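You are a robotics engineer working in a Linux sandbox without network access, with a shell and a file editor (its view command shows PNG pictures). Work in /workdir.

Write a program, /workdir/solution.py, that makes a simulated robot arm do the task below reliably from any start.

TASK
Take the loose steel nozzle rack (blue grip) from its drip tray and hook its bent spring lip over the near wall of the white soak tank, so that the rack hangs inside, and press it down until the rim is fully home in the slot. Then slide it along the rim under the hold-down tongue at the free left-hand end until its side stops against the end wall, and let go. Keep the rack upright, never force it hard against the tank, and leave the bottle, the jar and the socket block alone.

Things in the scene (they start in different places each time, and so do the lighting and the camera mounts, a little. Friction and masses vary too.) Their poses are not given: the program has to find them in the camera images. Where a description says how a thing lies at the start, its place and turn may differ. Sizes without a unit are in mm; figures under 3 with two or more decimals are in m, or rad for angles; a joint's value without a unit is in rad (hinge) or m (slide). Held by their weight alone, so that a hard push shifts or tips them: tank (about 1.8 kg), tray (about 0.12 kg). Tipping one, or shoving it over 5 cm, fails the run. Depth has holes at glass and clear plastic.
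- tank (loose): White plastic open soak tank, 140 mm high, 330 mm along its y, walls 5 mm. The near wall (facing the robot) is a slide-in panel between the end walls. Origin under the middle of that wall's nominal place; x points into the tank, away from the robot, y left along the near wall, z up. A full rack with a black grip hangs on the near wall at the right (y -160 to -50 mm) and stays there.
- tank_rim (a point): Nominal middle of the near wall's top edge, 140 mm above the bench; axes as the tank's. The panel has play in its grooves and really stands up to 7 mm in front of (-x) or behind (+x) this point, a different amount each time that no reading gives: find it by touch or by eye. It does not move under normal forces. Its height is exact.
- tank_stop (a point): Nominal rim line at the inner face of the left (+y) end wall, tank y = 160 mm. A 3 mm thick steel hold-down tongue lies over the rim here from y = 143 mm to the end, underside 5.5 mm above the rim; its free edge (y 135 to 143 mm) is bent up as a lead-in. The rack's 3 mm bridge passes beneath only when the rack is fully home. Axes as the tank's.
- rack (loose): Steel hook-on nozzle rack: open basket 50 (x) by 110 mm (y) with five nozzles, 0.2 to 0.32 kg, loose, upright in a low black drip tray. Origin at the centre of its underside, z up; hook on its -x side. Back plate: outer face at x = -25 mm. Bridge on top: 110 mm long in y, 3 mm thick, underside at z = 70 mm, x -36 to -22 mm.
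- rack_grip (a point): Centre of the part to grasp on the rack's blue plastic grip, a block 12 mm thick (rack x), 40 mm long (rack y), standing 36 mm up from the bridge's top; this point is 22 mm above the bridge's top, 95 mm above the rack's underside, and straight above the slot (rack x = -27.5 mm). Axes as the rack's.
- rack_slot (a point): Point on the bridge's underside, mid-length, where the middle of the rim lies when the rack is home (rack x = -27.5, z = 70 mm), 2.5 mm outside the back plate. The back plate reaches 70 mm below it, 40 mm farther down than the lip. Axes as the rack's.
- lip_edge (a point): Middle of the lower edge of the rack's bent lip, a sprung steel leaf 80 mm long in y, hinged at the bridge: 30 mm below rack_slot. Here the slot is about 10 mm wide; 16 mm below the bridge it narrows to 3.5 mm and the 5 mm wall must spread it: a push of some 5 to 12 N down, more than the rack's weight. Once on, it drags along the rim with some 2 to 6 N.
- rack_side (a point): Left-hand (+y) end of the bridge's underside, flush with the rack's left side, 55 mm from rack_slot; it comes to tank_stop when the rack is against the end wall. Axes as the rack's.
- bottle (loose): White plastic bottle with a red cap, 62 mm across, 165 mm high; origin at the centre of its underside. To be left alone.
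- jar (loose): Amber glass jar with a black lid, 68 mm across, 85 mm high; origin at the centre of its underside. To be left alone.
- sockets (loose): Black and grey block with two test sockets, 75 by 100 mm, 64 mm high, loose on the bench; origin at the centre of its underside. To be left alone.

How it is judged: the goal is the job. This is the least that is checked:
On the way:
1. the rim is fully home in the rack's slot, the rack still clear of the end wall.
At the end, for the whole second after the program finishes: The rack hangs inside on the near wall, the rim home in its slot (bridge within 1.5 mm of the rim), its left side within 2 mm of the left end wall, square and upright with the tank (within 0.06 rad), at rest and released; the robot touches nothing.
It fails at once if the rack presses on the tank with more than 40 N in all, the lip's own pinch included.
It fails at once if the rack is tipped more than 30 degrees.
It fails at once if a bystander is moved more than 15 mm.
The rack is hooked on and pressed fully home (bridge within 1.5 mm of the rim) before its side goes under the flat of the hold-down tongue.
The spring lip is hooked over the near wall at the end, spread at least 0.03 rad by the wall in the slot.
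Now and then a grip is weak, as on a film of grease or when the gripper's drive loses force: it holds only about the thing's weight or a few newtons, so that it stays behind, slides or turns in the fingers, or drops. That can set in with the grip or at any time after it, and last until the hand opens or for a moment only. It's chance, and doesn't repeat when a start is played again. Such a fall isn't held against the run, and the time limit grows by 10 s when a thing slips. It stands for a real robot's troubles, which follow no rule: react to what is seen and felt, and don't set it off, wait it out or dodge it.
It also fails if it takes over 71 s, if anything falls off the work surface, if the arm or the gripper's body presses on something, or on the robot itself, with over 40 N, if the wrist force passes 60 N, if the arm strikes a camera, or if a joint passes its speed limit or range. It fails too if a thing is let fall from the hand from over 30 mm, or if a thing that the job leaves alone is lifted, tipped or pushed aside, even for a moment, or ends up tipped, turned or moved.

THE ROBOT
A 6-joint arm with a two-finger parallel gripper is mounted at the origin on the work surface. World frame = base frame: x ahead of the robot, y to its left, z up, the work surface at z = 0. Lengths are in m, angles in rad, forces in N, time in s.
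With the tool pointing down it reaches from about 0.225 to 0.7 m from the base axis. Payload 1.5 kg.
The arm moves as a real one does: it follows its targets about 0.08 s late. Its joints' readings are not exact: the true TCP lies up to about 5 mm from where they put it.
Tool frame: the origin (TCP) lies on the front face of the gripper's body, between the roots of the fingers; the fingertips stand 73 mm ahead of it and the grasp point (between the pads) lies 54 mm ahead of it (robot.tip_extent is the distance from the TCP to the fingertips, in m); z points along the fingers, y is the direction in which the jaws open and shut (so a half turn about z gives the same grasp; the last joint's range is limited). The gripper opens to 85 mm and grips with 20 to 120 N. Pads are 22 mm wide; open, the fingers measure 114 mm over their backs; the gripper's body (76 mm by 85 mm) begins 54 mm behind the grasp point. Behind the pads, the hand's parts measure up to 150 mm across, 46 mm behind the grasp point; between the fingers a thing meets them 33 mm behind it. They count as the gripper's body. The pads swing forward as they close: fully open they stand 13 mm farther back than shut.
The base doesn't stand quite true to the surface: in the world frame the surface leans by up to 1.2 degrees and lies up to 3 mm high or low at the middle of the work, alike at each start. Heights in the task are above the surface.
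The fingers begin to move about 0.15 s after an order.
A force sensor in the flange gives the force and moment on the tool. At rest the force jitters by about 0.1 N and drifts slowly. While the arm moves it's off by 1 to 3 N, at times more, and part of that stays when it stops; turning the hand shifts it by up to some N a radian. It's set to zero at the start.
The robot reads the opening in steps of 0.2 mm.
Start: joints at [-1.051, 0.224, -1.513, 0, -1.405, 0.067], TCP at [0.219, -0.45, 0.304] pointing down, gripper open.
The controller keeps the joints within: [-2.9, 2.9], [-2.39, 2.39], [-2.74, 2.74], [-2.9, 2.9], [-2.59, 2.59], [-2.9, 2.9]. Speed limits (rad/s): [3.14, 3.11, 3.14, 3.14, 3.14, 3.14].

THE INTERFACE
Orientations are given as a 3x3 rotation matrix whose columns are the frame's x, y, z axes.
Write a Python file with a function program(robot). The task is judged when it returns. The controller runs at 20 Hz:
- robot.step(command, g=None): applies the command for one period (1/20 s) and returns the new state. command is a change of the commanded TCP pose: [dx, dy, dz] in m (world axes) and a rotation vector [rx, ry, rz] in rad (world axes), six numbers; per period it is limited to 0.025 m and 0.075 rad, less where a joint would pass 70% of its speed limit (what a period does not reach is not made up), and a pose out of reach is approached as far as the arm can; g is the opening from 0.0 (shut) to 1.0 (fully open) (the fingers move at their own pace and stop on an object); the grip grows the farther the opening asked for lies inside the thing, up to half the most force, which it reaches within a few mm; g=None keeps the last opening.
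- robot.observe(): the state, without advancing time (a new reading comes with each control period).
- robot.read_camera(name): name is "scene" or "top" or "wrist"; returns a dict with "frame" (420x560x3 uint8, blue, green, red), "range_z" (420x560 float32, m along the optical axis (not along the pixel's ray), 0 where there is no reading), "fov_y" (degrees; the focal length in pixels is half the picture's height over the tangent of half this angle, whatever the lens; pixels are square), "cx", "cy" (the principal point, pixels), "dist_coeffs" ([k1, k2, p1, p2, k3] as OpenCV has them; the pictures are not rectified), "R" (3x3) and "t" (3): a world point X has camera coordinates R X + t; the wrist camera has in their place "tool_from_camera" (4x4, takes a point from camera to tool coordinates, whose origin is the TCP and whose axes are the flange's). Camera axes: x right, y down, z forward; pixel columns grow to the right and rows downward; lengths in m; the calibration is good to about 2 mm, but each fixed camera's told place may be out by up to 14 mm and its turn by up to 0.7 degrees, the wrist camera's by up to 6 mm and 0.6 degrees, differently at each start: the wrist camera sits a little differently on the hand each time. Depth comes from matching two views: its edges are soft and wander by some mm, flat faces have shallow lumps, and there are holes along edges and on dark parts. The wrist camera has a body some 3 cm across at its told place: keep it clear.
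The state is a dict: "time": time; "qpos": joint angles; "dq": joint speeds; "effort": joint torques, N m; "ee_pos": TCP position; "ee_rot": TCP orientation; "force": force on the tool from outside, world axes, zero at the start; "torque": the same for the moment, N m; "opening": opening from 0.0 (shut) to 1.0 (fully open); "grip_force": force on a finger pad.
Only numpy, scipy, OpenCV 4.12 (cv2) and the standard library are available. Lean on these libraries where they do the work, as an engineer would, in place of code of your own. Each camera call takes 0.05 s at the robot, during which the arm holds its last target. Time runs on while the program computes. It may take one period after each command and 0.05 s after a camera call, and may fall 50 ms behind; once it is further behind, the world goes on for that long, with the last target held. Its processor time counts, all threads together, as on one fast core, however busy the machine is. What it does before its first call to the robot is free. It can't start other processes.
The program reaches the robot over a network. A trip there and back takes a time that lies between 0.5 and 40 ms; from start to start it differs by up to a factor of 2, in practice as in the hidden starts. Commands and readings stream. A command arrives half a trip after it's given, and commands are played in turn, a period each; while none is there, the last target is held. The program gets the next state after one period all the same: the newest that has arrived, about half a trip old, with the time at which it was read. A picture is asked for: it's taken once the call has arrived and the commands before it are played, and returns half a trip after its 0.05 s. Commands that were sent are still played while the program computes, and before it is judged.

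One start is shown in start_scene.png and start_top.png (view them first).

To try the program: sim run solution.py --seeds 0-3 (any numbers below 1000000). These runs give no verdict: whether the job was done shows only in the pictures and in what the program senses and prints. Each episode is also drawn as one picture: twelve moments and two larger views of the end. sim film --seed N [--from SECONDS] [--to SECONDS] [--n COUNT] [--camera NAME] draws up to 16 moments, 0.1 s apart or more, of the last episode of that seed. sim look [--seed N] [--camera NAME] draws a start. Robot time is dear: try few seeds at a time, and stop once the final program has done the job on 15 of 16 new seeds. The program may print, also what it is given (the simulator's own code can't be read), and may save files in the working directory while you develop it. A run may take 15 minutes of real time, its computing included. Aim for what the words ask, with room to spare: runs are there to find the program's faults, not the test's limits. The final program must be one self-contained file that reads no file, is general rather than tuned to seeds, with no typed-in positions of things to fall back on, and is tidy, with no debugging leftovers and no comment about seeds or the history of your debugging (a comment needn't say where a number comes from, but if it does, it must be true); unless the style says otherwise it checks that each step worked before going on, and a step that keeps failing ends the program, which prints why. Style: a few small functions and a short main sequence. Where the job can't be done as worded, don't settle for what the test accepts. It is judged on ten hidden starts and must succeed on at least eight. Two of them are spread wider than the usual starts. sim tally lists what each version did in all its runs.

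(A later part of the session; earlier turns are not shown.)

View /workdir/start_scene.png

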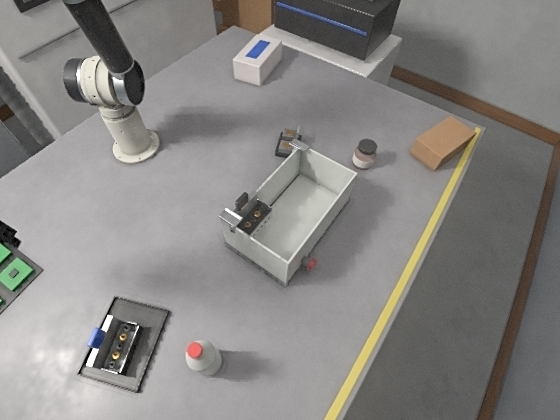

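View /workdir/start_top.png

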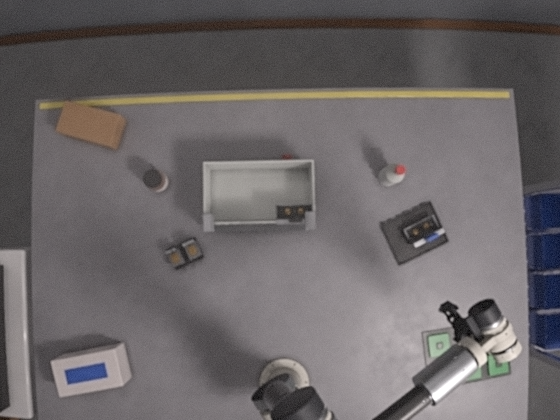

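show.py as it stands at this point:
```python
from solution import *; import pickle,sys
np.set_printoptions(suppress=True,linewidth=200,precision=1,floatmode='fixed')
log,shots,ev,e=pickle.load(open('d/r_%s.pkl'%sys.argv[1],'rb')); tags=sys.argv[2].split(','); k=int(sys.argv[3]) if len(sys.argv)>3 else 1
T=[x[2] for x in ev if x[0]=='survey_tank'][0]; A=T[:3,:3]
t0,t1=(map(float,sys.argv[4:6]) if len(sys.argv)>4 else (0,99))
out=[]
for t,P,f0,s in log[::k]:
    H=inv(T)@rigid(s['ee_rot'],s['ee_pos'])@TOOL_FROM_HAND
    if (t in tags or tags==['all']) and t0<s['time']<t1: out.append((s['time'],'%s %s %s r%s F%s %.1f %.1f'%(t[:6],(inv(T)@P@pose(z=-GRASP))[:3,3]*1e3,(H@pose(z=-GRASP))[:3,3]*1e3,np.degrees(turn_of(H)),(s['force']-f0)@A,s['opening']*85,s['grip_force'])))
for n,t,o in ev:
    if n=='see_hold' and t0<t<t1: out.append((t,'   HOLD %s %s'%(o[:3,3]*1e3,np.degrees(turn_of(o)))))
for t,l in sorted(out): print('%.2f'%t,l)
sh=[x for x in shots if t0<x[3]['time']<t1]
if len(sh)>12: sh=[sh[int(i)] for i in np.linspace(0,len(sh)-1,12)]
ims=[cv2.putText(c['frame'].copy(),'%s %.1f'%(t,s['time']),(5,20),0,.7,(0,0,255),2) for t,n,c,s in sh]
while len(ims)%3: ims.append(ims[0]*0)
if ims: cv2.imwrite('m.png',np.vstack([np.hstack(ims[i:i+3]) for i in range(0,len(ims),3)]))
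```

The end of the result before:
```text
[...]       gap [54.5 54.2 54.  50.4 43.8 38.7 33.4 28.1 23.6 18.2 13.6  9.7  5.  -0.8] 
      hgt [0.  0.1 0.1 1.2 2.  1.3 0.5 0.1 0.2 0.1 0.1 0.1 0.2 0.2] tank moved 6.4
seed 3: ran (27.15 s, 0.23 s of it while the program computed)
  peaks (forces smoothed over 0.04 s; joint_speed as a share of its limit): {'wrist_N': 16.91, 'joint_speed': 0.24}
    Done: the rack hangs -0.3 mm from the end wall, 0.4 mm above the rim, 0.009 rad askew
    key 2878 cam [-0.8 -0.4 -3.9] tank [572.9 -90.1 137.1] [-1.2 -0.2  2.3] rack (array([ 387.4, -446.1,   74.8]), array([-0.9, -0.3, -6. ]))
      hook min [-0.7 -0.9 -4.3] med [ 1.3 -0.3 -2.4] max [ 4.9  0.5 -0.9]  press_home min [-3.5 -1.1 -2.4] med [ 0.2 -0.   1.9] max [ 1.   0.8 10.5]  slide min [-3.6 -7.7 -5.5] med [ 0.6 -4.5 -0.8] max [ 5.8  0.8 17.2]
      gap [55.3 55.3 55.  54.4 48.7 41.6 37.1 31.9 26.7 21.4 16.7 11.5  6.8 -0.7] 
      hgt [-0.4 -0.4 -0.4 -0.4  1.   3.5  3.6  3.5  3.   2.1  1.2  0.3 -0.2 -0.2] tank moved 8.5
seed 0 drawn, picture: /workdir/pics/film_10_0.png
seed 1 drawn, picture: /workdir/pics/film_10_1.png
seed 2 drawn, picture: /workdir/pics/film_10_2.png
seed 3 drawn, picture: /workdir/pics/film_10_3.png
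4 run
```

```bash
cd /workdir; python3 show.py 3713 press_home,slide,release 2 17.5 30; python3 show.py 1510 grasp,lift,release 2 7 14
```

View /workdir/m.png

```text
17.54    HOLD [  0.0   0.3 -81.3] [-1.1  0.0  0.0]
17.54    HOLD [  0.0   0.3 -81.3] [-1.1  0.0  0.0]
17.64 slide [-0.5 49.7 -2.1] [-0.4 49.5 -0.7] r[1.2 0.0 0.0] F[-2.2  2.7  8.6] 11.2 61.3
17.74 slide [-0.8 49.7 -1.5] [-0.3 49.5 -0.7] r[ 1.2 -0.0  0.0] F[-2.3  3.0 11.8] 11.2 61.8
17.84 slide [-1.0 49.7 -0.9] [-0.4 49.5 -0.7] r[ 1.2 -0.0  0.0] F[-2.6  3.1 11.8] 11.2 61.8
17.94 slide [-1.2 49.7 -0.3] [-0.4 49.5 -0.7] r[ 1.2 -0.0  0.0] F[-2.5  2.8 12.2] 11.2 61.8
18.04 slide [-1.5 49.7  0.3] [-0.4 49.5 -0.7] r[ 1.2 -0.0  0.0] F[-2.6  2.9 11.8] 11.2 61.8
18.12    HOLD [  0.0   0.3 -81.3] [-1.2  0.0  0.0]
18.12    HOLD [  0.0   0.3 -81.3] [-1.2  0.0  0.0]
18.23 slide [-1.7 50.7  0.9] [-0.4 49.5 -0.7] r[ 1.2 -0.0  0.0] F[-2.5  2.9 12.0] 11.2 61.8
18.32 slide [-2.0 52.7  1.5] [-0.4 49.5 -0.7] r[ 1.2 -0.0 -0.0] F[4.0 1.8 6.7] 11.2 61.1
18.45    HOLD [  0.0   0.2 -81.3] [-1.1  0.0  0.0]
18.45    HOLD [  0.0   0.2 -81.3] [-1.1  0.0  0.0]
18.50 slide [-1.8 54.7  2.1] [-1.1 50.4 -0.6] r[ 1.2  0.0 -0.2] F[ 1.7 -3.1  1.0] 11.2 60.2
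18.60 slide [-1.6 56.7  2.3] [-1.5 52.3 -0.4] r[ 1.2  0.0 -0.2] F[ 0.6 -2.9 -4.1] 11.2 59.6
18.70 slide [-1.5 58.7  2.0] [-1.7 55.4  0.4] r[ 1.2  0.1 -0.2] F[ 1.4 -3.1 -3.9] 11.2 59.7
18.77    HOLD [  0.0   0.2 -81.4] [-1.2  0.0  0.0]
18.77    HOLD [  0.0   0.2 -81.4] [-1.2  0.0  0.0]
18.88 slide [-1.4 60.7  1.5] [-1.6 59.0  1.4] r[ 1.2  0.1 -0.0] F[-0.1 -3.3 -3.7] 11.2 59.8
18.98 slide [-1.4 62.7  1.1] [-1.6 60.8  1.5] r[ 1.2  0.1 -0.0] F[ 0.7 -3.4 -3.1] 11.2 59.9
19.10    HOLD [  0.0   0.2 -81.3] [-1.4  0.0  0.0]
19.10    HOLD [  0.0   0.2 -81.3] [-1.4  0.0  0.0]
19.15 slide [-1.4 64.7  0.8] [-1.7 64.1  1.5] r[1.2 0.1 0.0] F[ 1.0 -3.6 -3.2] 11.2 59.9
19.25 slide [-1.2 66.7  0.5] [-1.8 65.1  1.4] r[1.2 0.1 0.0] F[ 2.1 -4.3 -2.1] 11.2 59.9
19.35 slide [-1.1 68.7  0.3] [-1.9 67.1  1.1] r[1.2 0.1 0.0] F[ 1.8 -3.2 -3.0] 11.2 59.9
19.43    HOLD [  0.0   0.3 -81.3] [-1.2  0.0  0.0]
19.43    HOLD [  0.0   0.3 -81.3] [-1.2  0.0  0.0]
19.52 slide [-0.9 70.7 -0.0] [-2.0 70.0  0.7] r[1.2 0.2 0.0] F[-0.4 -3.8 -2.9] 11.2 59.9
19.62 slide [-0.9 72.7 -0.3] [-2.0 71.7  0.3] r[1.3 0.2 0.0] F[-1.7 -2.9 -2.5] 11.2 59.9
19.75    HOLD [  0.0   0.4 -81.4] [-1.2  0.0  0.0]
19.75    HOLD [  0.0   0.4 -81.4] [-1.2  0.0  0.0]
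19.80 slide [-1.0 74.7 -0.6] [-1.9 74.9 -0.4] r[1.3 0.2 0.0] F[-2.5 -3.5 -0.5] 11.2 60.2
19.90 slide [-1.2 76.7 -0.7] [-1.8 75.8 -0.4] r[1.3 0.1 0.0] F[-3.3 -3.0 -1.9] 11.2 60.1
20.00 slide [-1.5 78.7 -1.0] [-1.8 77.7 -0.4] r[ 1.3  0.1 -0.0] F[-2.8 -2.6 -1.6] 11.2 60.0
20.07    HOLD [  0.0   0.4 -81.3] [-1.2  0.0  0.0]
20.07    HOLD [  0.0   0.4 -81.3] [-1.2  0.0  0.0]
20.18 slide [-1.8 80.7 -1.1] [-1.8 80.0 -0.4] r[1.3 0.0 0.0] F[-2.9 -2.8 -0.7] 11.2 60.1
20.27 slide [-2.1 82.7 -1.2] [-1.8 81.5 -0.4] r[ 1.3 -0.0 -0.0] F[-2.1 -2.9  0.1] 11.2 60.2
20.41    HOLD [  0.0   0.2 -81.3] [-1.1  0.0  0.0]
20.41    HOLD [  0.0   0.2 -81.3] [-1.1  0.0  0.0]
20.46 slide [-2.4 84.7 -1.2] [-1.8 84.7 -0.4] r[ 1.3 -0.1  0.0] F[-0.3 -3.4 -0.9] 11.2 60.3
20.56 slide [-2.4 86.7 -1.3] [-1.8 85.5 -0.4] r[ 1.3 -0.1 -0.0] F[-0.5 -4.7  0.5] 11.2 60.3
20.66 slide [-2.4 88.7 -1.3] [-1.8 87.5 -0.4] r[ 1.3 -0.1 -0.0] F[-0.4 -5.2  1.4] 11.2 60.4
20.73    HOLD [  0.0   0.1 -81.3] [-1.3  0.0  0.0]
20.73    HOLD [  0.0   0.1 -81.3] [-1.3  0.0  0.0]
20.83 slide [-2.4 90.7 -1.2] [-1.8 89.9 -0.4] r[ 1.3 -0.1 -0.0] F[ 0.1 -5.5  1.8] 11.2 60.5
20.93 slide [-2.4 92.7 -1.0] [-1.8 91.5 -0.3] r[ 1.3 -0.1 -0.0] F[ 1.1 -5.0  0.7] 11.2 60.4
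21.07    HOLD [  0.0   0.3 -81.3] [-1.2  0.0  0.0]
21.07    HOLD [  0.0   0.3 -81.3] [-1.2  0.0  0.0]
21.12 slide [-2.4 94.7 -0.9] [-1.9 94.8 -0.3] r[ 1.3 -0.1  0.0] F[ 0.9 -4.6  0.6] 11.2 60.4
21.22 slide [-2.3 96.7 -0.8] [-1.9 95.6 -0.3] r[ 1.3 -0.1 -0.0] F[ 0.5 -4.9  0.9] 11.2 60.3
21.32 slide [-2.2 98.7 -0.7] [-1.9 97.6 -0.3] r[ 1.3 -0.1 -0.0] F[-0.2 -4.4  0.8] 11.2 60.3
21.39    HOLD [  0.0   0.3 -81.3] [-1.2  0.0  0.0]
21.39    HOLD [  0.0   0.3 -81.3] [-1.2  0.0  0.0]
21.49 slide [ -2.2 100.7  -0.7] [ -1.8 100.1  -0.3] r[ 1.3 -0.1  0.0] F[-0.0 -4.0 -0.0] 11.2 60.3
21.59 slide [ -2.2 102.7  -0.7] [ -1.8 101.6  -0.3] r[ 1.3 -0.1 -0.0] F[ 1.3 -4.2 -0.4] 11.2 60.3
21.72    HOLD [  0.0   0.2 -81.3] [-1.3  0.0  0.0]
21.72    HOLD [  0.0   0.2 -81.3] [-1.3  0.0  0.0]
21.77 slide [ -2.1 104.7  -0.7] [ -1.8 104.8  -0.2] r[ 1.3 -0.1  0.0] F[ 1.2 -3.7 -0.8] 11.2 60.2
21.87 slide [ -2.0 105.5  -0.8] [ -1.8 105.2  -0.2] r[ 1.3 -0.0  0.0] F[ 0.6 -4.1 -0.7] 11.2 60.2
21.97 slide [ -1.9 106.3  -0.9] [ -1.7 105.9  -0.2] r[ 1.3 -0.0  0.0] F[ 0.0 -3.5 -1.6] 11.2 60.1
22.07 slide [ -1.8 107.1  -1.0] [ -1.7 106.7  -0.2] r[ 1.3 -0.0  0.0] F[ 0.5 -3.5 -1.7] 11.2 60.1
22.17 slide [ -1.8 107.9  -1.2] [ -1.7 107.5  -0.2] r[ 1.3 -0.0  0.0] F[-0.1 -3.1 -2.0] 11.2 60.0
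22.27 slide [ -1.8 108.7  -1.4] [ -1.7 108.3  -0.2] r[ 1.3 -0.0 -0.0] F[ 1.1 -4.8  1.1] 11.2 60.3
22.37 slide [ -1.8 109.5  -1.4] [ -1.7 108.9  -0.2] r[ 1.3 -0.0 -0.0] F[ 0.2 -4.1  1.2] 11.2 60.3
22.47 slide [ -1.8 110.3  -1.3] [ -1.7 109.8  -0.2] r[ 1.3 -0.0 -0.0] F[-0.3 -4.1  1.1] 11.2 60.3
22.57 slide [ -1.8 111.1  -1.2] [ -1.7 110.5  -0.2] r[ 1.3 -0.0 -0.0] F[ 0.2 -4.0  0.1] 11.2 60.4
22.67 slide [ -1.8 111.9  -1.1] [ -1.7 111.3  -0.2] r[ 1.2 -0.0 -0.0] F[ 0.3 -5.4  4.0] 11.2 60.9
22.77 slide [ -1.8 112.7  -0.9] [ -1.7 112.0  -0.2] r[ 1.2 -0.0 -0.0] F[ 0.3 -5.2  3.9] 11.2 60.9
22.87 slide [ -1.8 113.5  -0.5] [ -1.7 112.9  -0.2] r[ 1.2 -0.0 -0.0] F[ 0.5 -5.1  3.1] 11.2 60.9
22.99    HOLD [  0.0   0.3 -81.3] [-1.3  0.0  0.0]
22.99    HOLD [  0.0   0.3 -81.3] [-1.3  0.0  0.0]
23.04 releas [ -1.7 114.3  -0.2] [ -1.6 114.1  -0.2] r[ 1.3 -0.0 -0.0] F[-0.1 -4.1  2.1] 11.2 60.9
23.14 releas [ -1.7 114.2  -0.2] [ -1.6 114.2  -0.2] r[ 1.3 -0.0 -0.0] F[ 0.0 -3.8  2.7] 11.2 60.9
23.24 releas [ -1.7 114.0  -0.2] [ -1.6 114.2  -0.2] r[ 1.3 -0.0 -0.0] F[-0.1 -4.2  2.4] 11.2 60.9
23.34 releas [ -1.6 113.9  -0.2] [ -1.6 114.2  -0.2] r[ 1.3 -0.0 -0.0] F[-0.4 -4.0  2.3] 11.2 60.9
23.44 releas [ -1.6 113.9  -0.2] [ -1.6 114.2  -0.2] r[ 1.3 -0.0 -0.0] F[-0.1 -4.2  2.1] 11.2 60.9
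23.54 releas [ -1.6 113.9  -0.2] [ -2.0 115.3  -0.4] r[1.4 0.0 0.1] F[-0.3  1.1 -0.8] 20.6 0.0
23.64 releas [ -1.6 113.9  -0.2] [ -2.1 115.3  -0.4] r[1.4 0.1 0.1] F[-0.2  0.5 -0.2] 35.5 0.0
23.74 releas [ -1.6 113.9  -0.2] [ -2.1 115.3  -0.4] r[1.4 0.1 0.1] F[ 0.0  0.4 -0.4] 42.5 0.0
23.84 releas [ -1.6 113.9   0.5] [ -2.1 115.3  -0.4] r[1.4 0.1 0.1] F[ 0.3  0.2 -0.3] 42.5 0.0
23.94 releas [ -1.6 113.7   5.6] [ -3.9 115.2   0.9] r[1.4 0.3 0.1] F[ 0.7  0.5 -1.4] 42.5 0.0
24.04 releas [ -1.7 113.5  14.8] [ -4.3 115.1   7.9] r[1.4 0.4 0.1] F[ 0.4  0.7 -1.3] 42.5 0.0
24.14 releas [ -1.7 113.2  26.3] [ -2.8 114.8  20.0] r[1.4 0.1 0.1] F[-0.6  1.4 -0.2] 42.5 0.0
24.24 releas [ -1.7 112.9  37.8] [ -2.0 114.5  32.7] r[ 1.4 -0.0  0.1] F[ 0.2 -0.3  0.0] 42.5 0.0
24.34 releas [ -1.7 112.7  47.0] [ -1.6 114.3  43.7] r[ 1.4 -0.1  0.1] F[ 0.2 -1.4 -0.2] 42.5 0.0
24.44 releas [ -1.7 112.6  52.1] [ -1.4 114.1  51.2] r[ 1.4 -0.1  0.1] F[ 0.0  0.4 -0.3] 42.5 0.0
24.54 releas [ -1.7 112.6  52.8] [ -1.4 113.6  53.8] r[ 1.4 -0.1  0.0] F[ 0.4  0.0 -0.6] 42.5 0.0
24.64 releas [ -1.7 112.6  52.8] [ -1.6 113.3  53.8] r[ 1.4 -0.1 -0.0] F[ 0.4  0.3 -1.1] 42.5 0.0
7.01 grasp [  14.6 -387.7  -28.5] [  15.3 -388.1  -22.9] r[ 0.3 -0.2 12.8] F[ -2.0 -10.2   0.6] 42.5 0.0
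7.11 grasp [  14.6 -387.6  -38.1] [  14.9 -387.9  -32.5] r[ 0.4 -0.1 13.1] F[-2.6 -9.1  0.5] 42.5 0.0
7.21 grasp [  14.6 -387.6  -48.5] [  14.6 -387.7  -43.6] r[ 0.4 -0.0 13.3] F[-2.3 -9.5 -0.0] 42.5 0.0
7.31 grasp [  14.5 -387.5  -58.1] [  14.4 -387.5  -54.1] r[ 0.5  0.0 13.5] F[-1.5 -9.7 -0.3] 42.5 0.0
7.41 grasp [  14.5 -387.5  -65.4] [  14.3 -387.4  -62.7] r[ 0.5  0.0 13.7] F[-2.4 -9.5 -0.0] 42.5 0.0
7.51 grasp [  14.5 -387.5  -69.4] [  14.3 -387.4  -68.2] r[ 0.5  0.0 13.8] F[-2.1 -9.1 -0.5] 42.5 0.0
7.61 grasp [  14.5 -387.5  -69.9] [  14.4 -387.4  -69.9] r[ 0.5  0.0 13.8] F[-1.7 -9.2 -0.3] 42.5 0.0
7.71 grasp [  14.5 -387.5  -69.9] [  14.4 -387.4  -69.8] r[ 0.5  0.0 13.8] F[-1.7 -9.3 -0.0] 42.5 0.0
7.81 grasp [  14.5 -387.5  -69.9] [  14.4 -387.4  -69.8] r[ 0.5  0.0 13.9] F[-1.4 -9.4 -0.3] 42.5 0.0
7.91 grasp [  14.5 -387.5  -69.9] [  14.4 -387.4  -69.8] r[ 0.5 -0.0 13.9] F[-0.0 -0.1 -0.1] 42.5 0.0
8.01 grasp [  14.5 -387.5  -69.9] [  14.4 -387.4  -69.8] r[ 0.5  0.0 13.9] F[-0.0 -0.1  0.2] 38.9 0.0
8.11 grasp [  14.5 -387.5  -69.9] [  14.4 -387.4  -69.8] r[ 0.5 -0.0 13.9] F[ 0.3  0.0 -0.2] 24.3 0.0
8.21 grasp [  14.5 -387.5  -69.9] [  14.7 -387.5  -69.6] r[ 0.4 -0.0 13.9] F[ 0.5 -1.1  2.1] 11.2 60.4
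8.31 grasp [  14.5 -387.5  -69.9] [  14.6 -387.5  -69.7] r[ 0.5 -0.0 13.9] F[-1.0 -0.1  8.3] 11.2 61.8
8.41 grasp [  14.5 -387.5  -69.9] [  14.6 -387.5  -69.7] r[ 0.5 -0.0 13.9] F[ 0.3 -0.6  6.0] 11.2 61.7
8.48    HOLD [  0.0   0.2 -81.6] [-0.4  0.0  0.0]
8.58 lift [  14.5 -387.5  -69.5] [  14.6 -387.4  -69.8] r[ 0.5 -0.0 13.9] F[ 0.7  0.0 -0.0] 11.9 11.0
8.68 lift [  14.6 -387.5  -66.4] [  14.6 -387.4  -69.8] r[ 0.5 -0.0 13.9] F[ 0.6 -0.3 -0.1] 11.9 10.9
8.78 lift [  14.6 -387.6  -61.3] [  12.9 -386.8  -68.8] r[ 0.6  0.2 13.9] F[ 1.3  0.1 -2.0] 11.9 10.5
8.88 lift [  14.6 -387.8  -55.7] [  12.5 -386.8  -62.3] r[ 0.6  0.3 13.9] F[-1.3 -0.5 -1.8] 11.9 8.3
8.98 lift [  14.6 -387.9  -51.5] [  13.8 -387.5  -54.6] r[ 0.5  0.1 13.8] F[-1.3 -1.4  0.1] 11.7 7.0
9.08 lift [  14.7 -387.9  -49.9] [  14.5 -387.8  -50.3] r[ 0.5 -0.0 13.8] F[-1.8 -1.4 -0.8] 11.7 10.6
9.20    HOLD [   0.0    0.8 -101.7] [-0.3  0.0  0.0]
9.25 lift [  14.7 -387.9  -49.9] [  14.6 -387.9  -49.7] r[ 0.4 -0.0 13.9] F[-1.0 -1.2 -1.2] 11.7 10.6
9.35 lift [  14.7 -388.0  -49.9] [  14.6 -387.9  -49.7] r[ 0.4 -0.0 13.9] F[-0.5 -1.3 -1.4] 11.7 10.6
9.45 lift [  14.7 -388.1  -49.8] [  14.6 -387.9  -49.7] r[ 0.4 -0.0 13.9] F[-0.6 -1.2 -1.5] 11.7 10.6
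9.55 releas [  14.7 -388.2  -49.8] [  14.8 -388.0  -49.4] r[ 0.4 -0.1 13.9] F[-1.1 -0.6 -1.4] 11.7 10.6
9.65 releas [  14.7 -388.1  -49.7] [  14.9 -388.0  -49.3] r[ 0.4 -0.1 13.9] F[-0.7 -1.5 -1.2] 11.7 10.6
9.75 releas [  14.7 -388.0  -49.6] [  14.9 -388.0  -48.9] r[ 0.4 -0.0 13.9] F[-0.7 -1.3 -1.4] 11.7 10.6
9.85 releas [  14.7 -387.9  -49.6] [  14.9 -388.0  -48.7] r[ 0.4 -0.0 13.9] F[-0.3 -0.8 -1.0] 11.7 10.6
9.95 releas [  14.7 -387.9  -49.6] [  14.9 -388.0  -48.6] r[ 0.5 -0.0 13.9] F[-0.3 -0.6 -0.1] 11.7 10.7
10.05 releas [  14.7 -387.9  -49.6] [  14.8 -388.2  -48.6] r[ 0.5 -0.1 13.9] F[-0.6 -1.0 -0.4] 22.3 0.0
10.15 releas [  14.7 -387.9  -49.6] [  14.8 -388.3  -48.6] r[ 0.5 -0.1 13.8] F[-0.4 -0.8 -0.2] 37.2 0.0
10.25 releas [  14.7 -387.9  -49.6] [  14.8 -388.3  -48.6] r[ 0.5 -0.1 13.8] F[-0.7 -1.0  0.3] 42.5 0.0
10.35 releas [  14.7 -387.9  -48.9] [  14.8 -388.3  -48.6] r[ 0.5 -0.1 13.8] F[-0.2 -1.0 -0.2] 42.5 0.0
10.45 releas [  14.7 -388.0  -43.8] [  14.1 -388.1  -46.9] r[ 0.6  0.1 13.8] F[-0.7  0.1 -1.3] 42.5 0.0
10.55 releas [  14.8 -388.2  -34.6] [  14.2 -388.2  -39.4] r[ 0.6  0.1 13.8] F[ 0.1 -0.4 -0.2] 42.5 0.0
10.65 releas [  14.8 -388.5  -23.1] [  14.8 -388.5  -27.7] r[ 0.5 -0.0 13.8] F[ 0.6 -1.0  0.3] 42.5 0.0
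10.75 releas [  14.9 -388.7  -11.6] [  15.2 -388.8  -15.2] r[ 0.5 -0.1 13.8] F[-0.7 -1.5  0.5] 42.5 0.0
10.85 releas [  15.0 -388.9   -2.4] [  15.4 -389.1   -4.5] r[ 0.5 -0.1 13.8] F[-0.7 -1.0 -0.5] 42.5 0.0
10.95 releas [  15.0 -389.0    2.7] [  15.5 -389.3    2.5] r[ 0.5 -0.1 13.8] F[ 0.3 -0.6 -0.3] 42.5 0.0
11.05 releas [  15.0 -389.0    3.4] [  15.4 -389.3    4.6] r[ 0.5 -0.1 13.8] F[ 0.1 -0.4 -0.4] 42.5 0.0
11.15 releas [  15.0 -389.0    3.4] [  15.3 -389.3    4.6] r[ 0.5 -0.1 13.8] F[-0.3 -0.5 -1.1] 42.5 0.0
13.16 grasp [  13.6 -386.0  -16.9] [  14.6 -384.8  -15.1] r[ 0.4 -0.1 14.3] F[ 0.0 -0.8  0.5] 42.5 0.0
13.26 grasp [  13.6 -386.1  -18.9] [  14.9 -384.9  -16.2] r[ 0.4 -0.1 14.3] F[-0.2 -0.7  0.4] 42.5 0.0
13.36 grasp [  13.7 -386.3  -24.6] [  14.8 -385.2  -20.5] r[ 0.4 -0.1 14.3] F[-0.1 -0.4  0.5] 42.5 0.0
13.46 grasp [  13.7 -386.5  -33.2] [  14.4 -385.8  -28.4] r[ 0.4 -0.1 14.2] F[-0.8 -0.1  1.1] 42.5 0.0
13.56 grasp [  13.8 -386.7  -43.3] [  14.0 -386.5  -38.5] r[ 0.4 -0.0 14.2] F[-0.6 -0.8  0.1] 42.5 0.0
13.66 grasp [  13.9 -387.0  -53.4] [  13.8 -386.9  -49.1] r[ 0.4 -0.0 14.2] F[-0.2 -0.9  0.0] 42.5 0.0
13.76 grasp [  14.0 -387.2  -61.9] [  13.7 -387.2  -58.6] r[ 0.5  0.0 14.2] F[-0.1 -0.5 -0.1] 42.5 0.0
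13.86 grasp [  14.0 -387.4  -67.6] [  13.7 -387.3  -65.7] r[ 0.5  0.0 14.2] F[-1.0 -0.7  0.2] 42.5 0.0
13.96 grasp [  14.0 -387.4  -69.6] [  13.7 -387.4  -69.3] r[ 0.5  0.0 14.2] F[-1.7 -0.8  0.7] 42.5 0.0
```

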